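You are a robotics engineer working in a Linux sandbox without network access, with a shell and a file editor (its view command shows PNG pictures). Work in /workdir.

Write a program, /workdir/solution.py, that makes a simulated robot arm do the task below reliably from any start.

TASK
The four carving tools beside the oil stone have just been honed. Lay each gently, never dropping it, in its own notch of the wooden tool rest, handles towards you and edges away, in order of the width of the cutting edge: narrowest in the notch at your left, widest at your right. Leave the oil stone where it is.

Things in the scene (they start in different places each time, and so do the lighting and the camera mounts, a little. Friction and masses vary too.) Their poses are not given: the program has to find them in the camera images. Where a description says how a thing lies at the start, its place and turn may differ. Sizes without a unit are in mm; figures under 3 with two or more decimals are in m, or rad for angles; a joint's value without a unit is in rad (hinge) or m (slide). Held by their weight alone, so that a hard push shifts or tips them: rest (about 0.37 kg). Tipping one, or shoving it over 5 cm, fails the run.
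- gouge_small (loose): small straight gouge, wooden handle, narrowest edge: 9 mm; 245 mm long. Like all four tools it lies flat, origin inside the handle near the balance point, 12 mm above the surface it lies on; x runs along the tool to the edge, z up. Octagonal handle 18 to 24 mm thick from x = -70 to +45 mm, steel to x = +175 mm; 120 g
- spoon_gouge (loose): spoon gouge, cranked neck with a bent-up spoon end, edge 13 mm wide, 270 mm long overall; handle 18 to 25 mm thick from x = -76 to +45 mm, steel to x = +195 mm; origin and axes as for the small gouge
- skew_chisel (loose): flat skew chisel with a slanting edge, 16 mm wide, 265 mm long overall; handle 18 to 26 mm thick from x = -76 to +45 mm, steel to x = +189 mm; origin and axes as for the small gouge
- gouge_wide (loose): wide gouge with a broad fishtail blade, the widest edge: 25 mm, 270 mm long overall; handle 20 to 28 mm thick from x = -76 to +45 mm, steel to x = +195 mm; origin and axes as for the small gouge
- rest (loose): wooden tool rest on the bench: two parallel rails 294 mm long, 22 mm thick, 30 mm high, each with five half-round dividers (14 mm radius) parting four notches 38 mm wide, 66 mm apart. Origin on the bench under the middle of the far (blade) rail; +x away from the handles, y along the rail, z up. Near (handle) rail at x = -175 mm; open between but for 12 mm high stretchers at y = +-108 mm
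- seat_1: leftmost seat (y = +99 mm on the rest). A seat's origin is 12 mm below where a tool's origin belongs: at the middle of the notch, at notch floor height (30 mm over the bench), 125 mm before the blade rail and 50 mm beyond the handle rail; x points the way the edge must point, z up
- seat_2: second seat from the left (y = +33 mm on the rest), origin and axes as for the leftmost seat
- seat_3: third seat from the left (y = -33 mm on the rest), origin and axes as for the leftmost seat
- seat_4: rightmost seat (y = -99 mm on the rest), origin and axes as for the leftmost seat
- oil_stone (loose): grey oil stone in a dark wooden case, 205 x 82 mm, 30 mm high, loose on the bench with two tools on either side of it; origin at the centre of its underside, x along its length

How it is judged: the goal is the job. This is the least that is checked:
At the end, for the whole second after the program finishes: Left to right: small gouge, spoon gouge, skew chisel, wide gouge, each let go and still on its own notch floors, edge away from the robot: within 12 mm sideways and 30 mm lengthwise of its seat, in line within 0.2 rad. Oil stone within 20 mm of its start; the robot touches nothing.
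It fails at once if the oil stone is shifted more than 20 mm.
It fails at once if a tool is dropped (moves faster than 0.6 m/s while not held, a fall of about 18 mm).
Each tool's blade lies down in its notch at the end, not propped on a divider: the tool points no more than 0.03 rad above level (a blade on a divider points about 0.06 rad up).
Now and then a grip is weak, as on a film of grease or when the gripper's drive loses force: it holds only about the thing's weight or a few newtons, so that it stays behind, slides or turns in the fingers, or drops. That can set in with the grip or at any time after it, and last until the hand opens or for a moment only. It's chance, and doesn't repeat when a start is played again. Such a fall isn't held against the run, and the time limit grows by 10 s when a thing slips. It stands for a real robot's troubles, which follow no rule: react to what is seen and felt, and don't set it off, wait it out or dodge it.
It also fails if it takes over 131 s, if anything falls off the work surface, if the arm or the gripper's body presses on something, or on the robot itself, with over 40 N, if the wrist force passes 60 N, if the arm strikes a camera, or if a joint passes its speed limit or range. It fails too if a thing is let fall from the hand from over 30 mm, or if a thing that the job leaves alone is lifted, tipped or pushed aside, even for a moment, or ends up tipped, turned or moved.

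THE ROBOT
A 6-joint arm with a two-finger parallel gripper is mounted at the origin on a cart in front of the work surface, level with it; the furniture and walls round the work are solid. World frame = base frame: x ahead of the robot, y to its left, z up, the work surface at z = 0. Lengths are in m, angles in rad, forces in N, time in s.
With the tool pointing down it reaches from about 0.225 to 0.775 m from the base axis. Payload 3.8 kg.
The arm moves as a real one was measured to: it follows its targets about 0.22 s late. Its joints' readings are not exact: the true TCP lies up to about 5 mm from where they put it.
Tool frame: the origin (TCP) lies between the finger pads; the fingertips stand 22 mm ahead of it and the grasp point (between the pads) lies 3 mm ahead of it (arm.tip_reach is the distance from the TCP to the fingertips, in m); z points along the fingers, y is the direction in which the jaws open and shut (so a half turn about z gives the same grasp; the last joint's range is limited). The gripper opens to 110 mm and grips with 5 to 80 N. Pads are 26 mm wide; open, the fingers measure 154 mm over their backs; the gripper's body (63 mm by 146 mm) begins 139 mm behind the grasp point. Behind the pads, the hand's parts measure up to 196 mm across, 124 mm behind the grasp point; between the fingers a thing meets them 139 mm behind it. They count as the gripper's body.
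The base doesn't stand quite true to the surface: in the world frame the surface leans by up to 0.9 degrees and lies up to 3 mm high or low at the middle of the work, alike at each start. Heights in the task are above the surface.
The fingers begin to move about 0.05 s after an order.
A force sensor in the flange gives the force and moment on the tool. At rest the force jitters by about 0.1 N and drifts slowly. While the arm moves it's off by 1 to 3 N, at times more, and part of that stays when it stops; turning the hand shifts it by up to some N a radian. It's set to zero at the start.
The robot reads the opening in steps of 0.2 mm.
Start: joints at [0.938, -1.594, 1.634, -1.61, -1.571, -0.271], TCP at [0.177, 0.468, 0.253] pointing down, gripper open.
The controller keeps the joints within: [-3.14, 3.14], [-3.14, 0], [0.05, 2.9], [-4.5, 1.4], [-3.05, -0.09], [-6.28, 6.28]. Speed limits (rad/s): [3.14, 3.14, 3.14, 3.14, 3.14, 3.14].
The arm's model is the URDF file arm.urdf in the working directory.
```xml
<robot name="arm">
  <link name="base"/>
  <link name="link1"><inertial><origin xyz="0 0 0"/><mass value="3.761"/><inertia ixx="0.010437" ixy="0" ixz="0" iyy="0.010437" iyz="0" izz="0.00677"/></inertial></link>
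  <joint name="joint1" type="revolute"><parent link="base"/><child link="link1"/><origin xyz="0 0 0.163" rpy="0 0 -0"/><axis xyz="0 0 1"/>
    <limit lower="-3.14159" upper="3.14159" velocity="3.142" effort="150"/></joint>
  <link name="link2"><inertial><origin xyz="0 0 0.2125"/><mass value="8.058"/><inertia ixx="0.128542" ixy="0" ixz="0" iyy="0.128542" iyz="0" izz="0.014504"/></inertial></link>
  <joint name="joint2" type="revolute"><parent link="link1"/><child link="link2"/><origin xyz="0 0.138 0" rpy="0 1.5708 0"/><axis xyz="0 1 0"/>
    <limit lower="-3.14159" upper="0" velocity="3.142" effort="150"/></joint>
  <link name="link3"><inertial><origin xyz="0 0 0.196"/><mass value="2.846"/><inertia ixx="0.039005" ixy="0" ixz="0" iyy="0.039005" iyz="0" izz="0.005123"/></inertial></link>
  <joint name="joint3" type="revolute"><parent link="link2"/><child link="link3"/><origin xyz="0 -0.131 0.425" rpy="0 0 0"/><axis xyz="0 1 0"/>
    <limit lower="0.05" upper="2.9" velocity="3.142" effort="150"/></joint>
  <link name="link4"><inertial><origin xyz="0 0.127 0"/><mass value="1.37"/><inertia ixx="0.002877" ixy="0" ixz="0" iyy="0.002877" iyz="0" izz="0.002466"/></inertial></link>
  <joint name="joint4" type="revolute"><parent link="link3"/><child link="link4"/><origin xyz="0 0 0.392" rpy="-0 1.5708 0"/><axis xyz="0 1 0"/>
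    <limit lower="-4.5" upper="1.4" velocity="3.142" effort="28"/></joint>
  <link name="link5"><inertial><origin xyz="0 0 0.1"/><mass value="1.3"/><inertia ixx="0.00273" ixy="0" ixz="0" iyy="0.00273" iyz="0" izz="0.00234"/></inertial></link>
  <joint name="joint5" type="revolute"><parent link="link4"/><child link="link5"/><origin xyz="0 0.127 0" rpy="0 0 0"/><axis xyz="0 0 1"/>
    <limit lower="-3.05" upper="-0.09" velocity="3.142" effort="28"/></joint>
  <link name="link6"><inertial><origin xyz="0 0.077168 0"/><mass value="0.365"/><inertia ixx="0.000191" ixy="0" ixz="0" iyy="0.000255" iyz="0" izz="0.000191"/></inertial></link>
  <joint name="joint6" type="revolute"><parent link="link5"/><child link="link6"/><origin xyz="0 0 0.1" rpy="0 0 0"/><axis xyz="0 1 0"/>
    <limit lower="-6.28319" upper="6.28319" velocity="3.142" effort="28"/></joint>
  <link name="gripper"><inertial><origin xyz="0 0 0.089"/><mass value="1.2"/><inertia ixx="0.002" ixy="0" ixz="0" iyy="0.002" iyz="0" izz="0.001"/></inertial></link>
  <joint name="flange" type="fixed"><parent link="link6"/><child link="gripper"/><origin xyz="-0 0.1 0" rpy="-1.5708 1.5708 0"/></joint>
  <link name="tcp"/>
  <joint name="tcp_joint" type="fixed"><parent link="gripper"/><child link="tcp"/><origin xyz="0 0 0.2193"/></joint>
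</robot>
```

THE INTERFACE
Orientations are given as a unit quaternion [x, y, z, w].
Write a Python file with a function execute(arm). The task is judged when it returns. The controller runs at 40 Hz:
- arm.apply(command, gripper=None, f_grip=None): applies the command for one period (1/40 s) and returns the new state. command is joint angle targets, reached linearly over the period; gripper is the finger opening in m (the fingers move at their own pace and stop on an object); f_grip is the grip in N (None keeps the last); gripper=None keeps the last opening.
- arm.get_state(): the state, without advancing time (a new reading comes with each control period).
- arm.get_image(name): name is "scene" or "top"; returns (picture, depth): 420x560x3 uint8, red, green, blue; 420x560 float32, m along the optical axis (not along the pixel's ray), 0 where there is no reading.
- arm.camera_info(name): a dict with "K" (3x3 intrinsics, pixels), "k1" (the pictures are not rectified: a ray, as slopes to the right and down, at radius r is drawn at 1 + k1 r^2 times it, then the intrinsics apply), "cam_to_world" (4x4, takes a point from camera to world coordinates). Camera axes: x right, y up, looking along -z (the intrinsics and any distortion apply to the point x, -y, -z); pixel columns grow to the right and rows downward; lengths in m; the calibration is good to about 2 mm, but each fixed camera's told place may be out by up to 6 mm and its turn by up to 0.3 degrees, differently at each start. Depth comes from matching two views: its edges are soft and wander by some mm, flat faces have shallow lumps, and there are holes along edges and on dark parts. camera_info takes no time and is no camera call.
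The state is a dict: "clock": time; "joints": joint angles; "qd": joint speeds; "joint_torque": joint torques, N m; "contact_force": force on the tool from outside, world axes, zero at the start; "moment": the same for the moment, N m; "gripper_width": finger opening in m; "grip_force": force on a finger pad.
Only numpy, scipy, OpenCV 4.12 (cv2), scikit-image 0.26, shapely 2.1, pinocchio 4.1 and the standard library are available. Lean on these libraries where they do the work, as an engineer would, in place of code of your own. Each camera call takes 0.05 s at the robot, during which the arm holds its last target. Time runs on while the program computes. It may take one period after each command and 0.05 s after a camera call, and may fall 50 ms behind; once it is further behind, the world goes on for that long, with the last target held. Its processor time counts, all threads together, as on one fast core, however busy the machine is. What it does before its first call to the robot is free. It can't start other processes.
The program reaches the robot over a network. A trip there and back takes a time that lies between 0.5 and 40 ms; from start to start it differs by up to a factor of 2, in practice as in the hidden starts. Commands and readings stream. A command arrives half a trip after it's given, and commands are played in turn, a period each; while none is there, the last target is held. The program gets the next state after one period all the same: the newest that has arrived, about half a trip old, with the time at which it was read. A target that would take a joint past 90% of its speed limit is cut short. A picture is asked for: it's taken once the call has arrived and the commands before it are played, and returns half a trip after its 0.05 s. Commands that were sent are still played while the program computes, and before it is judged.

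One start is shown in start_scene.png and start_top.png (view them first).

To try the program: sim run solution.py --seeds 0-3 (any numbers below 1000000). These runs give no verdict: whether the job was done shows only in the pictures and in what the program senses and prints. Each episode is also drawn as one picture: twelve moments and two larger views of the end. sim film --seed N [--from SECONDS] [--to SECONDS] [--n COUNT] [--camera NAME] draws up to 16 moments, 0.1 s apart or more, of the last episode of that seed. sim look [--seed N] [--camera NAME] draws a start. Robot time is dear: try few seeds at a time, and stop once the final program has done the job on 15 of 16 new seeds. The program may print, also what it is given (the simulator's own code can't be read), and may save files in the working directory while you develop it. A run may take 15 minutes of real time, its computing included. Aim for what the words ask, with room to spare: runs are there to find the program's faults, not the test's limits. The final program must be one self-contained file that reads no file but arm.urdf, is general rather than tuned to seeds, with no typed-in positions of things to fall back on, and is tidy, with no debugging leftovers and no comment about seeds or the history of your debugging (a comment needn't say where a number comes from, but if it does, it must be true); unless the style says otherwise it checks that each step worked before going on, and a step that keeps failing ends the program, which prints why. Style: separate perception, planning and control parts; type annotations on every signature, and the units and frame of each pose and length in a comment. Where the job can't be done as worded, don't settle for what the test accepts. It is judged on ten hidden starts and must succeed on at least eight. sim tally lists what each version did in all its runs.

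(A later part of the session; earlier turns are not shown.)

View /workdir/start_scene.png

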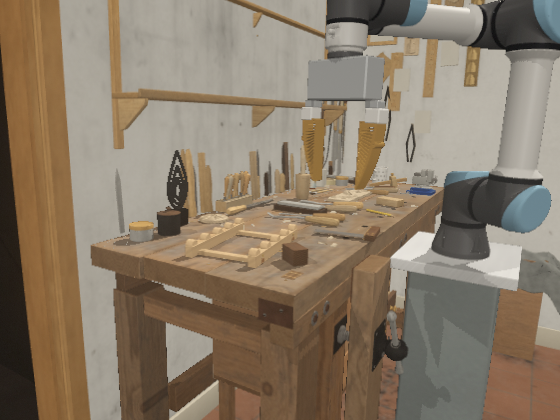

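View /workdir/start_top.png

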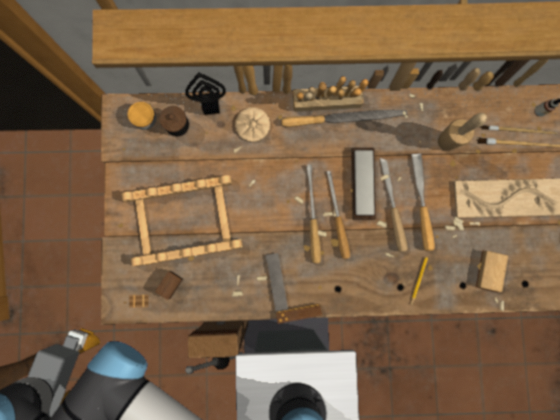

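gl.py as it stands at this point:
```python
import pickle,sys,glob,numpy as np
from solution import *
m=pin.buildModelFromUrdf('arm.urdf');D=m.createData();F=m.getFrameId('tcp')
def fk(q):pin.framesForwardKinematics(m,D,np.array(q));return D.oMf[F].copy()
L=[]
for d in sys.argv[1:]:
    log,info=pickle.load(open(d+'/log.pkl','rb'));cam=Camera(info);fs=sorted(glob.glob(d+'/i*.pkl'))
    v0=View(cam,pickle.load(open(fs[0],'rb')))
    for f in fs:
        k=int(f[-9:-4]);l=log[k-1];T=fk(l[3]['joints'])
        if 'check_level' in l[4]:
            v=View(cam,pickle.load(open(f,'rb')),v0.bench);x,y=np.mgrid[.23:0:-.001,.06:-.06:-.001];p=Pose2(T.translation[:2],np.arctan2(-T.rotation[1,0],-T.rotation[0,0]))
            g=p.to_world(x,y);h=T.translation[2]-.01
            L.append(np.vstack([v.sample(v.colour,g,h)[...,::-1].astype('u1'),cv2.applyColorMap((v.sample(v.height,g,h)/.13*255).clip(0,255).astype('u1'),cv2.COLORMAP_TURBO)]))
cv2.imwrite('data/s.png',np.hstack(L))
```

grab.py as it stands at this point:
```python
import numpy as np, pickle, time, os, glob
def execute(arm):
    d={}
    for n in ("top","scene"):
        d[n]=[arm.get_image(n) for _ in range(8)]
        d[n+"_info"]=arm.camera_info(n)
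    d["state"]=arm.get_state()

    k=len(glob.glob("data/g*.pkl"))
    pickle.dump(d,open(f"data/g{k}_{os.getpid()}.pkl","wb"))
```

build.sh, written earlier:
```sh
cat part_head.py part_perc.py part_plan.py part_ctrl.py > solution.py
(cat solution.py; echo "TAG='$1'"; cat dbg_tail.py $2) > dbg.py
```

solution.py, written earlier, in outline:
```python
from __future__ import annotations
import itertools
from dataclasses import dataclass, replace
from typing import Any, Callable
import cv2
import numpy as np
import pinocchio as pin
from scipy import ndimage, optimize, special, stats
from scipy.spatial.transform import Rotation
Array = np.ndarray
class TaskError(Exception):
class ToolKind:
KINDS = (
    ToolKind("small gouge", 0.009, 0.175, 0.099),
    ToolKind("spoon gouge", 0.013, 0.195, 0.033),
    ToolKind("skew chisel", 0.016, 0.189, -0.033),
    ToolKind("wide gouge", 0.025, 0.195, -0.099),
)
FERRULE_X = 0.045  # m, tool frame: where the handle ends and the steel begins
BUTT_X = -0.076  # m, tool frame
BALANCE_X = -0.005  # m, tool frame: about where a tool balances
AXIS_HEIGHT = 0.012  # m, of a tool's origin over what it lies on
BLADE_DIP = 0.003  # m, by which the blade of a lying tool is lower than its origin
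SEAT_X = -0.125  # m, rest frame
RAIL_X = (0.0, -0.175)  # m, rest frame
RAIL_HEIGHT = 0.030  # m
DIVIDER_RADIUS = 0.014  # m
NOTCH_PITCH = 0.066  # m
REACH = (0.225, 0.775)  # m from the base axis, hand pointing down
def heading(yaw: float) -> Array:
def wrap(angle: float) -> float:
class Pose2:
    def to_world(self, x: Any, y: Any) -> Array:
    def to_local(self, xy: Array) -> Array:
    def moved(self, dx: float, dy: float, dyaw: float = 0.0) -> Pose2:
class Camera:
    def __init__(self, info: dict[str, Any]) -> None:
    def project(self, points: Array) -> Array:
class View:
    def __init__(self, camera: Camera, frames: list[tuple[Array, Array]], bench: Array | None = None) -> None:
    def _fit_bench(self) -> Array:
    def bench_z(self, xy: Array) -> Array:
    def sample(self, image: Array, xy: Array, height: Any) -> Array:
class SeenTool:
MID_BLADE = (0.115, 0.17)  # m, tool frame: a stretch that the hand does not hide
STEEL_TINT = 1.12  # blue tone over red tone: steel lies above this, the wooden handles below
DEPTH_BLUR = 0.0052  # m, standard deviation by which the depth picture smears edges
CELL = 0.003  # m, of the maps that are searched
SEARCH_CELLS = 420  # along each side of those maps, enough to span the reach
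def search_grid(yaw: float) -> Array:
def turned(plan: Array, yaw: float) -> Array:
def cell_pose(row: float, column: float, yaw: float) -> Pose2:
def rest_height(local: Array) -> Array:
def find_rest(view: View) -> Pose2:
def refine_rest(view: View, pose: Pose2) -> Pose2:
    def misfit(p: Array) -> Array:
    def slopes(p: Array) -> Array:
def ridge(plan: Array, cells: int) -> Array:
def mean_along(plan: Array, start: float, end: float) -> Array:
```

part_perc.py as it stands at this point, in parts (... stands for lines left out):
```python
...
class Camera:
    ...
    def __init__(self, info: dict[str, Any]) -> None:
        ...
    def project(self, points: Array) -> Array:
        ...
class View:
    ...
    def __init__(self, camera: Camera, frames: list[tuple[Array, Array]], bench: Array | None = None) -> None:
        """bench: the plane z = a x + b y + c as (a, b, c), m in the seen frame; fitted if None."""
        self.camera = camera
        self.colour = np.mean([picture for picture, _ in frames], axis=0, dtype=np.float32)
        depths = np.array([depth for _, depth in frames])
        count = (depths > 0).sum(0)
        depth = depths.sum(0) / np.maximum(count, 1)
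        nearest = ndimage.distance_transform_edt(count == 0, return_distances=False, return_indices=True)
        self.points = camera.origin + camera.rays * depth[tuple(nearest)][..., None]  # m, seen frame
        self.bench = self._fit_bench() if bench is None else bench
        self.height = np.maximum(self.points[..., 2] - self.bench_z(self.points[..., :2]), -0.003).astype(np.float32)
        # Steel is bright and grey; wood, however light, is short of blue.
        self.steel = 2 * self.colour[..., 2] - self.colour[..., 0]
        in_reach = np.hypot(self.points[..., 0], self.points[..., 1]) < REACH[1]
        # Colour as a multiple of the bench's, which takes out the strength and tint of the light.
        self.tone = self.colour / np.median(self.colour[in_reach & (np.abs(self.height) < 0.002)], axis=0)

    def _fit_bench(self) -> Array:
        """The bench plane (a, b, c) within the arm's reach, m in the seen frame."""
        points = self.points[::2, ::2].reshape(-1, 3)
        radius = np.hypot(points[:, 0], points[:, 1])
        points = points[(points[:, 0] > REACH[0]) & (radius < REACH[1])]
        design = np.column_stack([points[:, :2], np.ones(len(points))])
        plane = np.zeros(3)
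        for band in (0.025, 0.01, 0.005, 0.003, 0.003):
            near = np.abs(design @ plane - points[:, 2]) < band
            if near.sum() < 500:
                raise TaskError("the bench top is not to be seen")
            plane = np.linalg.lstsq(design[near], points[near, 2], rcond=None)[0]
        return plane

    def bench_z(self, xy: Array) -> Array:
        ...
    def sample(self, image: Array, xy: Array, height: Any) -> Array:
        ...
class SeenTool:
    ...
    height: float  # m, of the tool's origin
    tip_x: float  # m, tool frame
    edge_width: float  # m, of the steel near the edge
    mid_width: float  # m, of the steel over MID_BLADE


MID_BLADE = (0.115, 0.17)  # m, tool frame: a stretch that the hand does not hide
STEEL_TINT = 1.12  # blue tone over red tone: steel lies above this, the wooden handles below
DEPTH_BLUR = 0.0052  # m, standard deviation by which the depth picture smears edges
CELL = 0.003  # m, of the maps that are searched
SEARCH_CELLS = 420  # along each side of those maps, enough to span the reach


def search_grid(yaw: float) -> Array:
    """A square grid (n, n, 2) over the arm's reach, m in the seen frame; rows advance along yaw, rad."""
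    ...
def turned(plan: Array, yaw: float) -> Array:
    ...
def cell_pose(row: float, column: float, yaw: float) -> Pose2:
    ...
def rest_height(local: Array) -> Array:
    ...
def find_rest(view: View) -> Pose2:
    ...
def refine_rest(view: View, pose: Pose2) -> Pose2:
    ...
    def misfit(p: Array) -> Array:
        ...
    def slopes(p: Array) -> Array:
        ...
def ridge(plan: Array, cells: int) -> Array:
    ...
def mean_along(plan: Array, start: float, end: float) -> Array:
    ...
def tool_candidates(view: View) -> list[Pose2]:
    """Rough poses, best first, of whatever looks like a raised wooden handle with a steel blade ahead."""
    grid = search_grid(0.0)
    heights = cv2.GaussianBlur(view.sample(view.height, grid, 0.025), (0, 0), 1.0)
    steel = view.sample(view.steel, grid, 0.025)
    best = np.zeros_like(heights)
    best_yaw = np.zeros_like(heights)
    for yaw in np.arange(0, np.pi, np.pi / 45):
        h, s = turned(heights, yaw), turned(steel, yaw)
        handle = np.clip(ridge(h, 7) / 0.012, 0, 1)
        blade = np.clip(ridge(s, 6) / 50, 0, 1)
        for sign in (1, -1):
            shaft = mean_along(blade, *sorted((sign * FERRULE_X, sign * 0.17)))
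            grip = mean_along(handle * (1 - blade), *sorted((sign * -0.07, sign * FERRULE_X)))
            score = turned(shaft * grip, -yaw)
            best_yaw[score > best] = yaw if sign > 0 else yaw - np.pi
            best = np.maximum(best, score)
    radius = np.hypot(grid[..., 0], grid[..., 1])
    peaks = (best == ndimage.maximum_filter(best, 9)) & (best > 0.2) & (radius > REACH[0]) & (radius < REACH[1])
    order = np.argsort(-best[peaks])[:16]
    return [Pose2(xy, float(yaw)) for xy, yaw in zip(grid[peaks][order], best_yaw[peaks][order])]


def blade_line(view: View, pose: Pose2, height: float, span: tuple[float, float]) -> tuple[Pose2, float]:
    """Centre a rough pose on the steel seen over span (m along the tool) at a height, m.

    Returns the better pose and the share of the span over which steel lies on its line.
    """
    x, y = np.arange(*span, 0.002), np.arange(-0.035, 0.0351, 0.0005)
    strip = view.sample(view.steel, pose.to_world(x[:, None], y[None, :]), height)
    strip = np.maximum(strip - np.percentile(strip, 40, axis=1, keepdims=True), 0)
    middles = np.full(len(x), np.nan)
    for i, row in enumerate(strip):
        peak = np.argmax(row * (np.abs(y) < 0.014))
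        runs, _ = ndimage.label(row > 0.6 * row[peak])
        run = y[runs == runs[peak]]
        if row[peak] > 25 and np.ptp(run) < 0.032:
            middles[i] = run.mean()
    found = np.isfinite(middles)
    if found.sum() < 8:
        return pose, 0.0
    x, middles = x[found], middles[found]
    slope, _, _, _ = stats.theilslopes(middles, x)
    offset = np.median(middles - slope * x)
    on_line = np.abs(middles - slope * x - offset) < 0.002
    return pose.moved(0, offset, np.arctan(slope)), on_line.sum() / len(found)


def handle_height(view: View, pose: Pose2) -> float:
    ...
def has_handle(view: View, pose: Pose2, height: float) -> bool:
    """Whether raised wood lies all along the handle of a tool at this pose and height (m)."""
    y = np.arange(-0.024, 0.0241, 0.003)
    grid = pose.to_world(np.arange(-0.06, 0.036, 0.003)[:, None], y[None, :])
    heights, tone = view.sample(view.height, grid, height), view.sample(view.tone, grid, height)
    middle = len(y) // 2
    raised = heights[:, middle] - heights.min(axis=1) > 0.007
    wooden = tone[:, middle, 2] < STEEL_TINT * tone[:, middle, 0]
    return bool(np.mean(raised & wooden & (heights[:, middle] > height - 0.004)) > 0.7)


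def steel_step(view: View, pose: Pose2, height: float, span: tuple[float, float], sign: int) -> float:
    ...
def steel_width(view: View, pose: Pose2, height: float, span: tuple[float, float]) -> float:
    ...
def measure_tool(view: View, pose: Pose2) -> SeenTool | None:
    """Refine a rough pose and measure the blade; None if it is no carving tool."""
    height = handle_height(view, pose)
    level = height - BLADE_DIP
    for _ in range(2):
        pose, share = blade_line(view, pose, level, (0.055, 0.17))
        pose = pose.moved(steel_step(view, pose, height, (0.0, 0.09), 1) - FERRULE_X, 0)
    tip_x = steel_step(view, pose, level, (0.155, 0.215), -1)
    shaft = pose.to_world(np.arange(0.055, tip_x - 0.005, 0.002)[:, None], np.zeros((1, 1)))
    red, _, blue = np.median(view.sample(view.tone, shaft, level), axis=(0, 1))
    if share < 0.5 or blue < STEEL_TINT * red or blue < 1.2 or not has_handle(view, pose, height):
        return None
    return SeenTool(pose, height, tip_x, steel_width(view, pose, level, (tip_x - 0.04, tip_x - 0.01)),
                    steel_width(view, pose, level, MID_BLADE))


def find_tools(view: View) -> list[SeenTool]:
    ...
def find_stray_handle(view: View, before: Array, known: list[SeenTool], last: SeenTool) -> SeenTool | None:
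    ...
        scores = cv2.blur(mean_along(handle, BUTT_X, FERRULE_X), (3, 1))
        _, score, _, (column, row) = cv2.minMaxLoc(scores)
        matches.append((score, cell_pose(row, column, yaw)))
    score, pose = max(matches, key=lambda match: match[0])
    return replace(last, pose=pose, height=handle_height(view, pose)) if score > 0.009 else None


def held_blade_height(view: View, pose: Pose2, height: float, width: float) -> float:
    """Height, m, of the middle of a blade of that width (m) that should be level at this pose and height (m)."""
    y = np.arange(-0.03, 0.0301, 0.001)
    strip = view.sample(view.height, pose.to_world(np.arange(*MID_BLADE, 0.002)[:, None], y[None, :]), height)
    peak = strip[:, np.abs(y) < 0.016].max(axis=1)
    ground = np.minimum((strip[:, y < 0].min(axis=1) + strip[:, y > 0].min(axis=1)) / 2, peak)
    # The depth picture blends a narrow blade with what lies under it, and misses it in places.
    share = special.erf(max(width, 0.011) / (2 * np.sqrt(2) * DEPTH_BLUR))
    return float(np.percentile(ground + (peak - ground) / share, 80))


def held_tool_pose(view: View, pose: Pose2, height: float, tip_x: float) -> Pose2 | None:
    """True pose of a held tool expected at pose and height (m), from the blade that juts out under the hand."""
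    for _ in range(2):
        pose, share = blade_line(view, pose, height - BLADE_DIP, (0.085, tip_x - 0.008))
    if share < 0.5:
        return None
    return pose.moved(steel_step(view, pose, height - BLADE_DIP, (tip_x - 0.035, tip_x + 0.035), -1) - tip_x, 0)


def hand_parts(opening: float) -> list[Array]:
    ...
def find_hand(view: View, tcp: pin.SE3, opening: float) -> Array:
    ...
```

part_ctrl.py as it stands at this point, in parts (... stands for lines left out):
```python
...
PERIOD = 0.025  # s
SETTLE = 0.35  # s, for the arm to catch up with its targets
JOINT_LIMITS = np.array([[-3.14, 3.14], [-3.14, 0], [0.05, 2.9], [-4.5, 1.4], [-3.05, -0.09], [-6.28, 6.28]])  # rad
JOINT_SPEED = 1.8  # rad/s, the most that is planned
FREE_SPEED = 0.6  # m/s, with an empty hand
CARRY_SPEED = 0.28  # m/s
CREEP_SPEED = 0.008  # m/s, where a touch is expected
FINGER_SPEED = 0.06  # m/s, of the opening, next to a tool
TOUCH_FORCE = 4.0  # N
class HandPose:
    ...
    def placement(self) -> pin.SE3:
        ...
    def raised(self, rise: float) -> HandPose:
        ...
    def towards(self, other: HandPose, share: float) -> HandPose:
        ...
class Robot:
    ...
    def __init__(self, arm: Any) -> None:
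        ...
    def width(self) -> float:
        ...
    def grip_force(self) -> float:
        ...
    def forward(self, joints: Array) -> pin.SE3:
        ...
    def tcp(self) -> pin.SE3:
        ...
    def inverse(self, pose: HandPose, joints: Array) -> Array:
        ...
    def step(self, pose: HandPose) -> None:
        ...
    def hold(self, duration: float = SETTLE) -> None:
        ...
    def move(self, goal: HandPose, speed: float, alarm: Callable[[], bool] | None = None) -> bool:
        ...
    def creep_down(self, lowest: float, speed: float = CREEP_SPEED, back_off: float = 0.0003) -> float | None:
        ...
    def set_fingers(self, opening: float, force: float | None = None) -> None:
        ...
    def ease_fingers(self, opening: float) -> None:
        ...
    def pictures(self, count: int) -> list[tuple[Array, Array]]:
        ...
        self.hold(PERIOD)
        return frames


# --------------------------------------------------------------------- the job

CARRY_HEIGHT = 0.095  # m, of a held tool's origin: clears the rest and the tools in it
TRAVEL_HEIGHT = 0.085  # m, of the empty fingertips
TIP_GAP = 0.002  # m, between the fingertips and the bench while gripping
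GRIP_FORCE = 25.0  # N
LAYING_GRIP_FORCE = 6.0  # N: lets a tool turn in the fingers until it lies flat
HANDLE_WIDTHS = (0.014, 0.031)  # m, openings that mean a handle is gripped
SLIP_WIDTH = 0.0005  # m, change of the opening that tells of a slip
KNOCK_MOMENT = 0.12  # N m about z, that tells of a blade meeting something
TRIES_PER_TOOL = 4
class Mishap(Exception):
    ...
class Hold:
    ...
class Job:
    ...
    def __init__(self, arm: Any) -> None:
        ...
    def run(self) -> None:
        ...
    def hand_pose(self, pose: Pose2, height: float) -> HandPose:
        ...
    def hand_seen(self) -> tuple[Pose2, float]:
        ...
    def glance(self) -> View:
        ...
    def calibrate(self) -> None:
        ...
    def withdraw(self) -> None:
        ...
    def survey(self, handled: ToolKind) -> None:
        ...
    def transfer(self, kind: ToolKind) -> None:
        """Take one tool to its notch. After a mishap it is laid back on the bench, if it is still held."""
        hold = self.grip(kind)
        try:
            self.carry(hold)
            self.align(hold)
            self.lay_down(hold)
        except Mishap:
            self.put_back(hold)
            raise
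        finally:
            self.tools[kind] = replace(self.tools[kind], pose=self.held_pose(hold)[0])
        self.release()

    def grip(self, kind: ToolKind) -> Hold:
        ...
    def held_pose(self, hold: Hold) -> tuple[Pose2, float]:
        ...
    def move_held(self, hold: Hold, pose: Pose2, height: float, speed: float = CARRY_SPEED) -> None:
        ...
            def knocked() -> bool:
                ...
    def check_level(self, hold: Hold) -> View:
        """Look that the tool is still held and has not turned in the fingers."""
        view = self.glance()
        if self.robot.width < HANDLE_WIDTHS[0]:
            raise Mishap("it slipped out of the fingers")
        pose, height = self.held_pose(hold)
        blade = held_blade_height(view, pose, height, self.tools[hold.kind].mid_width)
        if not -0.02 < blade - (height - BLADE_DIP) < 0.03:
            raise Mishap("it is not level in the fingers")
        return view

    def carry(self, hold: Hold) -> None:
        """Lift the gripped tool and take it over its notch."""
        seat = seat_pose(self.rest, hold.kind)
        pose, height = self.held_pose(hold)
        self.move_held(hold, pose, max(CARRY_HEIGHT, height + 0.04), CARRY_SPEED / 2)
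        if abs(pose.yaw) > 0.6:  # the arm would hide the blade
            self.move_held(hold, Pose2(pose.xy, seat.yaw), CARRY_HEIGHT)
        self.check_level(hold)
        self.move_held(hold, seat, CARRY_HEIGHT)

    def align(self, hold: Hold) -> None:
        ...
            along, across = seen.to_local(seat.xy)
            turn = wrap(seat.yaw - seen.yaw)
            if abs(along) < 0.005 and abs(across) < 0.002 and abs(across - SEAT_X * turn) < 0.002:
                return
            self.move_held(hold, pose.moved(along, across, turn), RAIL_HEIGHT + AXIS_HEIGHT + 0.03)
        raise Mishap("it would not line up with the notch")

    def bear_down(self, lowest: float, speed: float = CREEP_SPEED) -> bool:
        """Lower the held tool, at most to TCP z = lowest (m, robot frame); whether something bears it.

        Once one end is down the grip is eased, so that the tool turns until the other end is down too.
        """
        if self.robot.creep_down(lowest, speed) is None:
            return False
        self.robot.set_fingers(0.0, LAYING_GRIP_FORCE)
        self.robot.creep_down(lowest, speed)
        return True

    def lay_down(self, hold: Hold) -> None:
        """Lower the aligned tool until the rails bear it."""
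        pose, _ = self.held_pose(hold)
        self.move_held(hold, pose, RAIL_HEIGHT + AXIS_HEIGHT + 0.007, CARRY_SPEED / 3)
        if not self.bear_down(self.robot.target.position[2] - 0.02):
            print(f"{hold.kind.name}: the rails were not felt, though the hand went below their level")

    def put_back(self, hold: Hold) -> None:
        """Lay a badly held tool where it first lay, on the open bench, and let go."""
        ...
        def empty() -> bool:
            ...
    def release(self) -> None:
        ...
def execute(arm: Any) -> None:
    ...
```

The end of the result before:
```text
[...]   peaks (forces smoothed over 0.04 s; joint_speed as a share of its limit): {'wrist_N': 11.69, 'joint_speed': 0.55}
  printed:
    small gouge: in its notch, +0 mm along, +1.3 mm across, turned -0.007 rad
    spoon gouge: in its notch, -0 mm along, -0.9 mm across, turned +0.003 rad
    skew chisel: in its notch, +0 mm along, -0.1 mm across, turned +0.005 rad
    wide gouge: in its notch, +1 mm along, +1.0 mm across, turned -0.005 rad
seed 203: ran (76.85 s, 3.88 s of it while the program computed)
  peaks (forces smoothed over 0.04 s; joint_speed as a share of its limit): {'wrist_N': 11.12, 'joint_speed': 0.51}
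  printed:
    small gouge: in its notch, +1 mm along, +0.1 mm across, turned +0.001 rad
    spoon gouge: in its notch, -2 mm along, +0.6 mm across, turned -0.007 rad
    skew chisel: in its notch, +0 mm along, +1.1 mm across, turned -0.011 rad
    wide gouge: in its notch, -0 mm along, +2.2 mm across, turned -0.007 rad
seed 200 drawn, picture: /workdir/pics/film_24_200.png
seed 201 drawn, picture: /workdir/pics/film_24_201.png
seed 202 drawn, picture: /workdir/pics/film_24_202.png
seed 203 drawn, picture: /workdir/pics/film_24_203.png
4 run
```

```bash
cd /workdir; sim run solution.py --seeds 204-209 | grep -v drawn
```

View /workdir/pics/film_24_201.png

```text
seed 204: ran (81.24 s, 3.61 s of it while the program computed)
  peaks (forces smoothed over 0.04 s; joint_speed as a share of its limit): {'wrist_N': 10.84, 'joint_speed': 0.55}
  printed:
    small gouge: in its notch, +0 mm along, +0.9 mm across, turned -0.004 rad
    spoon gouge: in its notch, +2 mm along, +0.5 mm across, turned -0.009 rad
    skew chisel: in its notch, -2 mm along, +0.1 mm across, turned -0.003 rad
    wide gouge: in its notch, +1 mm along, +2.3 mm across, turned -0.013 rad
seed 205: ran (2.77 s, 0.72 s of it while the program computed)
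  peaks (forces smoothed over 0.04 s; joint_speed as a share of its limit): {'wrist_N': 0.03, 'joint_speed': 0.0}
  printed:
    Stopped: only 3 of the four tools are to be seen
seed 206: ran (79.33 s, 3.83 s of it while the program computed)
  peaks (forces smoothed over 0.04 s; joint_speed as a share of its limit): {'wrist_N': 12.05, 'joint_speed': 0.53}
  printed:
    small gouge: in its notch, -2 mm along, -0.8 mm across, turned -0.017 rad
    spoon gouge: in its notch, +2 mm along, +1.0 mm across, turned -0.003 rad
    skew chisel: in its notch, +2 mm along, -0.3 mm across, turned +0.010 rad
    wide gouge: in its notch, +1 mm along, +1.5 mm across, turned -0.012 rad
seed 207: ran (79.53 s, 3.95 s of it while the program computed)
  peaks (forces smoothed over 0.04 s; joint_speed as a share of its limit): {'wrist_N': 10.3, 'joint_speed': 0.55}
  printed:
    small gouge: in its notch, +3 mm along, +1.8 mm across, turned -0.010 rad
    spoon gouge: in its notch, +1 mm along, +1.6 mm across, turned -0.010 rad
    skew chisel: in its notch, +1 mm along, +0.7 mm across, turned -0.002 rad
    wide gouge: in its notch, +0 mm along, +1.5 mm across, turned -0.011 rad
seed 208: ran (79.48 s, 3.83 s of it while the program computed)
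  peaks (forces smoothed over 0.04 s; joint_speed as a share of its limit): {'wrist_N': 12.02, 'joint_speed': 0.54}
  printed:
    small gouge: in its notch, -0 mm along, +0.2 mm across, turned +0.003 rad
    spoon gouge: in its notch, +0 mm along, +0.9 mm across, turned -0.011 rad
    skew chisel: in its notch, +4 mm along, +2.8 mm across, turned -0.014 rad
    wide gouge: in its notch, +2 mm along, +2.5 mm across, turned -0.008 rad
seed 209: ran (113.95 s, 4.47 s of it while the program computed)
  peaks (forces smoothed over 0.04 s; joint_speed as a share of its limit): {'wrist_N': 11.72, 'joint_speed': 0.47}
  printed:
    spoon gouge: it is not level in the fingers
    spoon gouge: it is not level in the fingers
    spoon gouge: the grip changed, to 18.2 mm at 25.0 N
    spoon gouge: it is not level in the fingers
    spoon gouge: poor grip, 21.6 mm wide at 2.5 N
    spoon gouge: it is not level in the fingers
    Stopped: the spoon gouge is not in its notch after 4 tries
6 run
```

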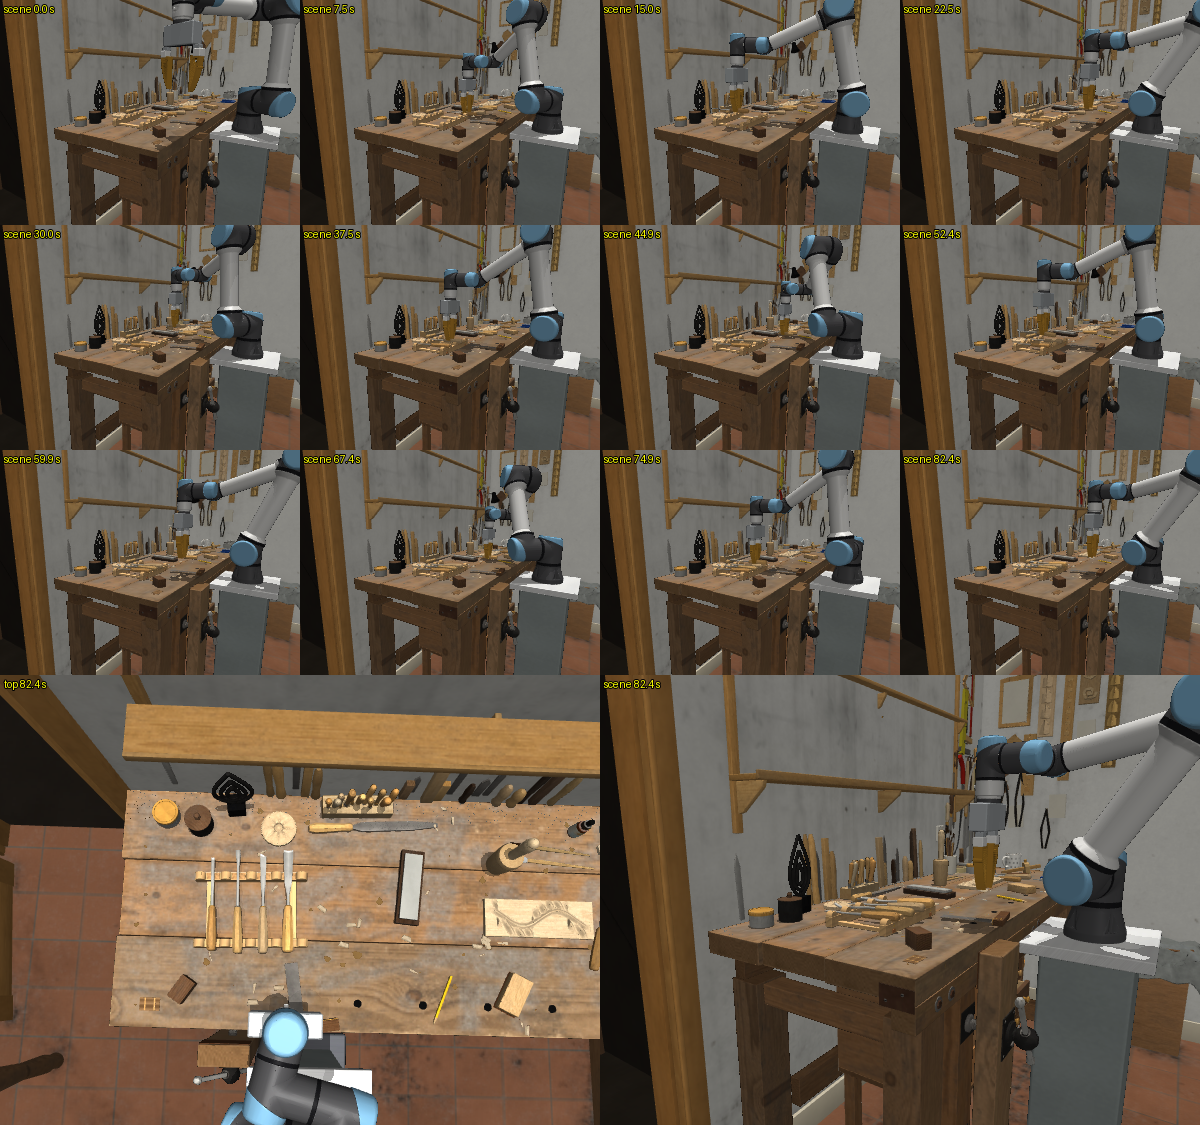

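```bash
cd /workdir; (cat hook.py; echo "TRIES_PER_TOOL=1") > x.py; sh build.sh g x.py; sim run dbg.py --seeds 205; sh build.sh h x.py; sim run dbg.py --seeds 209; python3 gl.py data/rh_*; cat > t7.py <<'E'
import pickle,sys,glob,numpy as np
from solution import *
d=sys.argv[1];log,info=pickle.load(open(d+'/log.pkl','rb'));cam=Camera(info);fs=sorted(glob.glob(d+'/i*.pkl'))
v=View(cam,pickle.load(open(fs[0],'rb')))
for c in tool_candidates(v):print(c.xy.round(3),round(c.yaw,2),measure_tool(v,c))
x,y=np.mgrid[.8:.3:-.001,.56:-.5:-.001];g=np.dstack([x,y])
cv2.imwrite('data/m.png',np.vstack([v.sample(v.colour,g,.012)[...,::-1].astype('u1'),cv2.applyColorMap((v.sample(v.height,g,.012)/.05*255).clip(0,255).astype('u1'),cv2.COLORMAP_TURBO)]))
E
python3 t7.py data/rg_*
```

View /workdir/data/s.png

View /workdir/data/m.png

```text
seed 205: ran (2.74 s, 0.7 s of it while the program computed)
  peaks (forces smoothed over 0.04 s; joint_speed as a share of its limit): {'wrist_N': 0.03, 'joint_speed': 0.0}
  printed:
    Stopped: only 3 of the four tools are to be seen
    data/rg_5393
seed 205 drawn, picture: /workdir/pics/film_31_205.png
1 run
seed 209: ran (45.24 s, 2.51 s of it while the program computed)
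  peaks (forces smoothed over 0.04 s; joint_speed as a share of its limit): {'wrist_N': 12.84, 'joint_speed': 0.47}
  printed:
      blade +8 at 95 w15.5  blade +6 at 95 w15.5  blade -4 at 95 w8.5  blade +439 at 95 w8.5spoon gouge: it is not level in the fingers
    Stopped: the spoon gouge is not in its notch after 1 tries
    data/rh_5657
seed 209 drawn, picture: /workdir/pics/film_32_209.png
1 run
[ 0.479 -0.255] -0.07 SeenTool(pose=Pose2(xy=array([ 0.4786861 , -0.25948904]), yaw=np.float64(-0.06981316953897476)), height=0.01220623567700386, tip_x=0.19200000000000003, edge_width=0.0245, mid_width=0.022)
[0.524 0.048] -0.14 SeenTool(pose=Pose2(xy=array([0.52445042, 0.0440236 ]), yaw=np.float64(-0.1063053431997023)), height=0.013007180541753769, tip_x=0.19500000000000003, edge_width=0.0105, mid_width=0.0095)
[ 0.479 -0.183] -0.14 SeenTool(pose=Pose2(xy=array([ 0.48009359, -0.18957812]), yaw=np.float64(-0.1001731379809101)), height=0.012, tip_x=0.17300000000000001, edge_width=0.0115, mid_width=0.0115)
[ 0.521 -0.027] -0.14 None
[0.449 0.048] -3.14 None
[0.173 0.588] 2.79 None
[0.158 0.609] 3.07 None
[-0.061  0.276] 0.91 None
```

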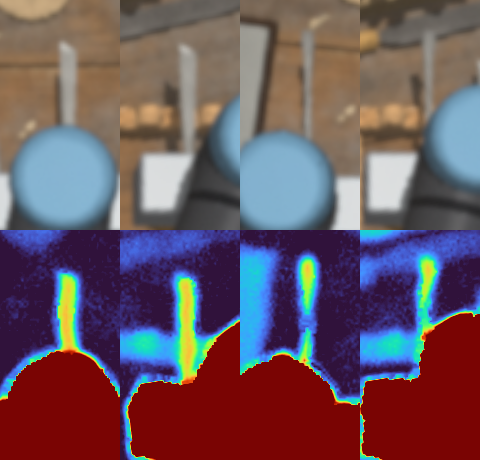

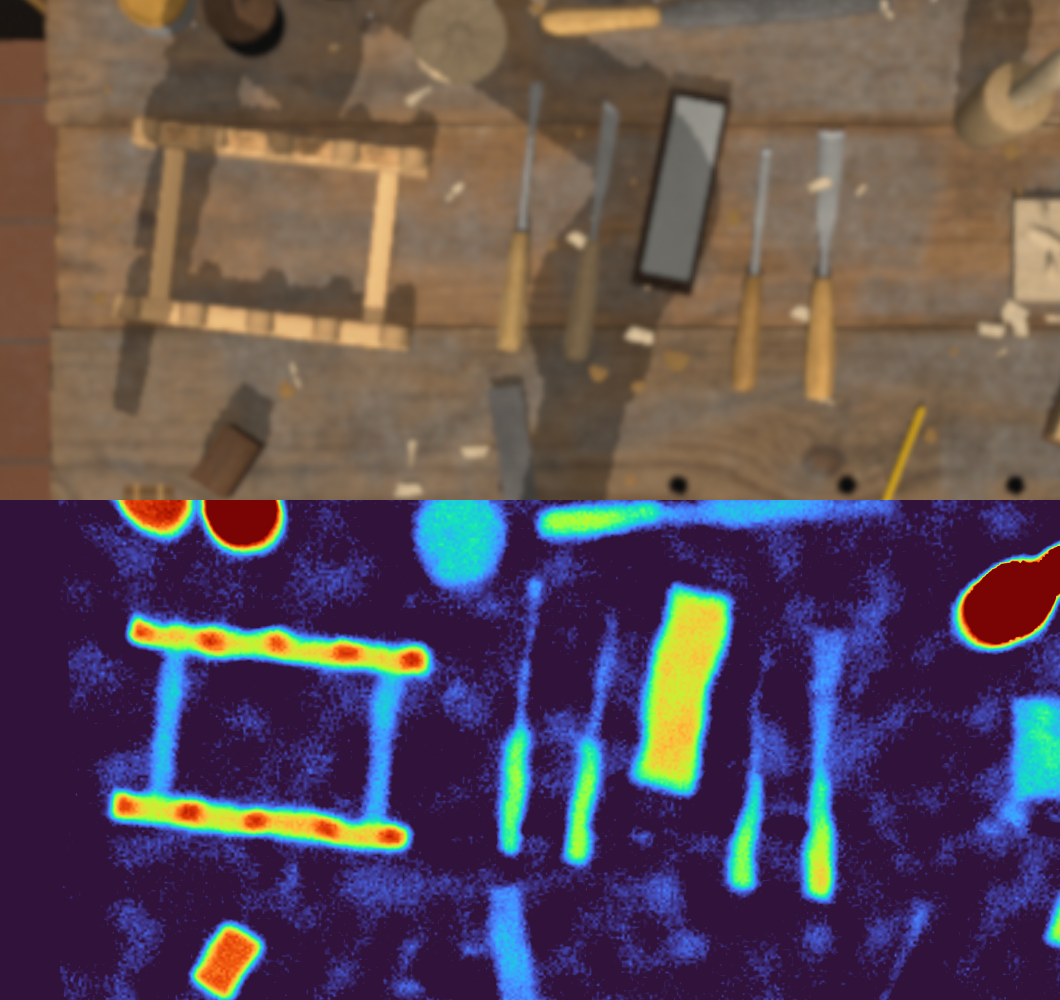

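```bash
cd /workdir; mkdir -p data/st; cat > grab.py <<'E'
import pickle
def execute(arm):
    i=arm.camera_info("top")
    pickle.dump((i,[arm.get_image("top") for _ in range(5)]),open(f"data/st/{i['cam_to_world'][1,3]*1e7:.0f}.pkl","wb"))
E
sim run grab.py --seeds 300-339 | tail -1; ls data/st | wc -l
python3 - <<'E'
def sub(s,a,b):
    assert s.count(a)==1,(a,s.count(a)); return s.replace(a,b)
def between(s,a,b,new):
    i=s.index(a);j=s.index(b,i);return s[:i]+new+s[j:]
s=open('part_perc.py').read()
s=between(s,"        # Steel is bright","    def _fit_bench",'''        in_reach = np.hypot(self.points[..., 0], self.points[..., 1]) < REACH[1]
        colour = self.colour + 1
        tone = np.log(colour / np.median(colour[in_reach & (np.abs(self.height) < 0.002)], axis=0))
        # Steel is bluer than the bench and the handles, in light and shadow alike; brightness counts for little.
        self.steel = tone[..., 2] - tone[..., 0] + 0.12 * tone[..., 2]

''')
s=sub(s,"self.colour = np.mean([picture for picture, _ in frames], axis=0, dtype=np.float32)","self.colour = np.mean([picture for picture, _ in frames], axis=0, dtype=np.float32)")
s=between(s,"STEEL_TINT =","DEPTH_BLUR =","STEEL_LEVEL = 0.15  # of View.steel: blades lie above this, wooden handles below\n")
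s=sub(s,"ridge(s, 6) / 50","ridge(s, 6) / 0.15")
s=sub(s,"row[peak] > 25","row[peak] > 0.06")
s=sub(s,"heights, tone = view.sample(view.height, grid, height), view.sample(view.tone, grid, height)","heights, steel = view.sample(view.height, grid, height), view.sample(view.steel, grid, height)")
s=sub(s,"tone[:, middle, 2] < STEEL_TINT * tone[:, middle, 0]","steel[:, middle] < STEEL_LEVEL")
s=between(s,"    red, _, blue =","        return None\n    return SeenTool","""    steely = np.median(view.sample(view.steel, shaft, level)) > STEEL_LEVEL
    if share < 0.5 or not steely or not has_handle(view, pose, height):
""")
s=between(s,"def held_blade_height","    peak = strip",'''def held_blade_height(view: View, pose: Pose2, height: float, width: float) -> float | None:
    """Height, m, of the middle of a blade of that width (m) that should be level at this pose and height (m).

    None if the arm hides it.
    """
    y = np.arange(-0.03, 0.0301, 0.001)
    grid = pose.to_world(np.arange(*MID_BLADE, 0.002)[:, None], y[None, :])
    hidden = view.sample(cv2.dilate(view.height, np.ones((5, 5))), grid, height).max(axis=1) > height + 0.15
    if hidden.mean() > 0.5:
        return None
    strip = view.sample(view.height, grid, height)[~hidden]
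''')
s=sub(s,"(0.085, tip_x - 0.008)","(0.095, tip_x - 0.008)")
open('part_perc.py','w').write(s)

s=open('part_ctrl.py').read()
s=sub(s,"TRAVEL_HEIGHT =","SHOW_DISTANCE = 0.07  # m in x beyond the top camera: with the hand further out, the wrist hides the blade\nTRAVEL_HEIGHT =")
s=sub(s,"        if not -0.02 < blade","        if blade is not None and not -0.02 < blade")
s=sub(s,"""            self.align(hold)
            self.lay_down(hold)""","""            self.lay_down(hold, self.align(hold))""")
s=between(s,"    def carry(","    def bear_down",'''    def in_view(self, pose: Pose2) -> Pose2:
        """A tool pose that points away from the robot, drawn back along itself until its blade shows."""
        too_far = pose.xy[0] - self.camera.origin[0] - SHOW_DISTANCE
        return pose.moved(-max(0.0, too_far) / np.cos(pose.yaw), 0.0)

    def carry(self, hold: Hold) -> None:
        """Lift the gripped tool and take it in line with its notch, where its blade can be seen."""
        seat = seat_pose(self.rest, hold.kind)
        pose, height = self.held_pose(hold)
        height = max(CARRY_HEIGHT, height + 0.04)
        self.move_held(hold, pose, height, CARRY_SPEED / 2)
        self.move_held(hold, self.in_view(pose if abs(pose.yaw) < 0.6 else Pose2(pose.xy, seat.yaw)), height)
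        self.check_level(hold)
        self.move_held(hold, self.in_view(seat), CARRY_HEIGHT)

    def align(self, hold: Hold) -> Pose2:
        """See how the blade lies to its notch; returns the pose to order that puts the tool on its seat."""
        seat = seat_pose(self.rest, hold.kind)
        goal = self.in_view(seat)
        for _ in range(4):
            view = self.check_level(hold)
            pose, height = self.held_pose(hold)
            seen = held_tool_pose(view, pose, height, self.first_seen[hold.kind].tip_x)
            if seen is None:
                raise Mishap("its blade is not to be seen over the rest")
            along, across = seen.to_local(goal.xy)
            turn = wrap(goal.yaw - seen.yaw)
            better = pose.moved(along, across, turn)
            if abs(along) < 0.008 and abs(across) < 0.004 and abs(turn) < 0.03:
                return Pose2(better.xy + seat.xy - goal.xy, better.yaw)
            self.move_held(hold, better, CARRY_HEIGHT)
        raise Mishap("it would not line up with the notch")

''')
s=sub(s,'''    def lay_down(self, hold: Hold) -> None:
        """Lower the aligned tool until the rails bear it."""
        pose, _ = self.held_pose(hold)
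''','''    def lay_down(self, hold: Hold, pose: Pose2) -> None:
        """Take the tool over the notch, to the given pose, and lower it until the rails bear it."""
        self.move_held(hold, pose, RAIL_HEIGHT + AXIS_HEIGHT + 0.04)
''')
open('part_ctrl.py','w').write(s)
E
sh build.sh i
cat > t8.py <<'E'
import pickle,sys,glob,numpy as np,v as V
from solution import *
S=[pickle.load(open(f,'rb')) for f in sorted(glob.glob('data/st/*'))]
for f in V.fs: d=pickle.load(open(f,'rb'));S.append((d['top_info'],d['top'][:5]))
for d in glob.glob('data/r[egh]_*'): S.append((pickle.load(open(d+'/log.pkl','rb'))[1],pickle.load(open(sorted(glob.glob(d+'/i*'))[0],'rb'))))
Q={k:[] for k in KINDS};L=[];RR=[]
for i,(info,fr) in enumerate(S):
    v=View(Camera(info),fr);T=find_tools(v);I=identify(T,{});r=find_rest(v);RR.append([*r.xy,r.yaw])
    if len(T)!=4 or len(I)!=4:print(i,len(T),len(I),[(t.pose.xy.round(2),round(t.pose.yaw,1),round(t.tip_x,3),t.edge_width) for t in T])
    for k,t in I.items():
        f=lambda a,b,y=0.:np.median(v.sample(v.steel,t.pose.to_world(np.arange(a,b,.002)[:,None],np.full((1,1),y)),t.height))
        Q[k].append([t.tip_x*1e3,t.edge_width*1e3,t.mid_width*1e3,t.height*1e3,f(.055,.17),f(-.06,.035),f(.055,.17)-max(f(.055,.17,.02),f(.055,.17,-.02)),blade_line(v,t.pose,.009,(.055,.17))[1],*t.pose.xy,t.pose.yaw,plan_grasp(v,t).clutter*1e3,plan_grasp(v,t).opening*1e3])
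    x,y=np.mgrid[.76:.34:-.003,.52:-.45:-.003];o=v.sample(v.colour,np.dstack([x,y]),.012)[...,::-1].astype('u1').copy()
    for k,t in I.items():cv2.putText(o,str(KINDS.index(k)+1),(int((.52-t.pose.xy[1])/.003)-4,int((.76-t.pose.xy[0])/.003)+4),0,.45,(255,0,0),1)
    cv2.putText(o,str(i),(2,12),0,.45,(255,255,255));L.append(o)
np.set_printoptions(suppress=True,linewidth=150)
for k in KINDS:print(k.name);print(np.min(Q[k],0).round(2));print(np.max(Q[k],0).round(2))
print(np.min(RR,0),np.max(RR,0))
while len(L)%6:L.append(L[0]*0)
cv2.imwrite('data/s.png',np.vstack([np.hstack(L[i:i+6]) for i in range(0,len(L),6)]))
E
python3 t8.py
```

View /workdir/data/s.png

```text
40 run
40
2 5 4 [(array([0.52, 0.14]), np.float64(0.0), 0.175, 0.0115), (array([0.52, 0.36]), np.float64(0.1), 0.194, 0.027), (array([0.5 , 0.29]), np.float64(0.0), 0.196, 0.01), (array([0.53, 0.06]), np.float64(0.0), 0.184, 0.0185), (array([0.47, 0.06]), np.float64(-3.0), 0.198, 0.0325)]
8 5 4 [(array([0.5, 0.3]), np.float64(0.0), 0.194, 0.0265), (array([0.52, 0.07]), np.float64(0.1), 0.174, 0.012), (array([0.51, 0.14]), np.float64(0.0), 0.195, 0.0125), (array([0.51, 0.37]), np.float64(0.0), 0.183, 0.019), (array([0.49, 0.07]), np.float64(-3.0), 0.174, 0.033)]
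9 5 4 [(array([0.5 , 0.06]), np.float64(0.0), 0.197, 0.0125), (array([0.49, 0.37]), np.float64(0.1), 0.193, 0.026000000000000002), (array([0.51, 0.14]), np.float64(0.1), 0.174, 0.0105), (array([0.5, 0.3]), np.float64(0.1), 0.183, 0.0175), (array([0.47, 0.06]), np.float64(-3.0), 0.211, 0.0335)]
10 5 4 [(array([0.43, 0.47]), np.float64(-0.0), 0.196, 0.012), (array([0.46, 0.17]), np.float64(0.1), 0.193, 0.025500000000000002), (array([0.43, 0.4 ]), np.float64(-0.0), 0.183, 0.017), (array([ 0.78, -0.05]), np.float64(-1.5), 0.209, 0.025), (array([0.45, 0.24]), np.float64(0.0), 0.175, 0.01)]
14 5 4 [(array([0.49, 0.3 ]), np.float64(0.0), 0.192, 0.025500000000000002), (array([0.49, 0.06]), np.float64(-0.0), 0.174, 0.0115), (array([0.48, 0.13]), np.float64(-0.1), 0.196, 0.0125), (array([0.49, 0.36]), np.float64(-0.1), 0.184, 0.0185), (array([0.46, 0.05]), np.float64(-3.0), 0.199, 0.033)]
18 5 4 [(array([0.51, 0.39]), np.float64(-0.0), 0.196, 0.0125), (array([0.5 , 0.08]), np.float64(-0.0), 0.176, 0.0105), (array([0.49, 0.31]), np.float64(-0.0), 0.193, 0.0245), (array([0.51, 0.15]), np.float64(-0.0), 0.182, 0.0185), (array([0.46, 0.07]), np.float64(-3.0), 0.197, 0.0325)]
19 5 4 [(array([ 0.52, -0.1 ]), np.float64(-0.0), 0.192, 0.026000000000000002), (array([ 0.52, -0.26]), np.float64(0.1), 0.195, 0.0135), (array([ 0.77, -0.06]), np.float64(-1.5), 0.174, 0.028), (array([ 0.52, -0.03]), np.float64(0.1), 0.173, 0.012), (array([ 0.51, -0.33]), np.float64(0.1), 0.184, 0.0205)]
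28 5 4 [(array([0.49, 0.13]), np.float64(0.0), 0.196, 0.0115), (array([0.51, 0.3 ]), np.float64(0.1), 0.194, 0.026000000000000002), (array([0.51, 0.07]), np.float64(0.1), 0.174, 0.012), (array([0.5 , 0.37]), np.float64(0.1), 0.183, 0.0175), (array([0.49, 0.07]), np.float64(-3.0), 0.21, 0.033)]
32 5 4 [(array([0.48, 0.29]), np.float64(0.0), 0.198, 0.0105), (array([0.51, 0.14]), np.float64(0.1), 0.193, 0.0265), (array([0.52, 0.06]), np.float64(0.1), 0.174, 0.0125), (array([0.48, 0.36]), np.float64(0.2), 0.184, 0.018000000000000002), (array([0.49, 0.06]), np.float64(-3.0), 0.168, 0.0335)]
44 5 4 [(array([ 0.51, -0.23]), np.float64(0.0), 0.196, 0.0125), (array([ 0.78, -0.05]), np.float64(-1.5), 0.197, 0.025500000000000002), (array([ 0.5 , -0.29]), np.float64(-0.1), 0.175, 0.0105), (array([0.52, 0.02]), np.float64(-0.1), 0.193, 0.025500000000000002), (array([ 0.52, -0.05]), np.float64(-0.0), 0.183, 0.0185)]
48 5 4 [(array([0.47, 0.37]), np.float64(0.1), 0.194, 0.026000000000000002), (array([0.48, 0.13]), np.float64(0.1), 0.198, 0.0125), (array([0.48, 0.3 ]), np.float64(-0.0), 0.174, 0.011), (array([0.5 , 0.06]), np.float64(-0.0), 0.182, 0.018000000000000002), (array([0.46, 0.06]), np.float64(-3.0), 0.199, 0.0325)]
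small gouge
[173.     9.     9.5   12.     0.37  -0.44   0.26   0.91   0.44  -0.36  -0.18  -0.28  52.  ]
[190.    13.5   13.5   13.09   0.42  -0.37   0.56   1.     0.53   0.39   0.16   7.17  52.  ]
spoon gouge
[195.     9.5    8.    12.     0.36  -0.29   0.26   0.97   0.42  -0.37  -0.19   1.1   52.  ]
[209.    15.    11.5   15.32   0.41  -0.15   0.48   1.     0.55   0.47   0.22   7.2   52.  ]
skew chisel
[182.    16.    15.5   12.     0.39  -0.08   0.3    0.98   0.43  -0.39  -0.17  -0.17  52.  ]
[186.    20.5   19.5   16.15   0.45  -0.     0.6    1.     0.53   0.48   0.2    5.37  52.  ]
wide gouge
[192.    24.5   22.    12.     0.39  -0.4    0.3    0.86   0.43  -0.32  -0.17   0.38  52.  ]
[195.    28.    26.5   17.21   0.45  -0.24   0.57   1.     0.54   0.46   0.18   8.74  52.  ]
[ 0.57711231 -0.28280433 -0.17989394] [0.69942443 0.331289   0.16736943]
```

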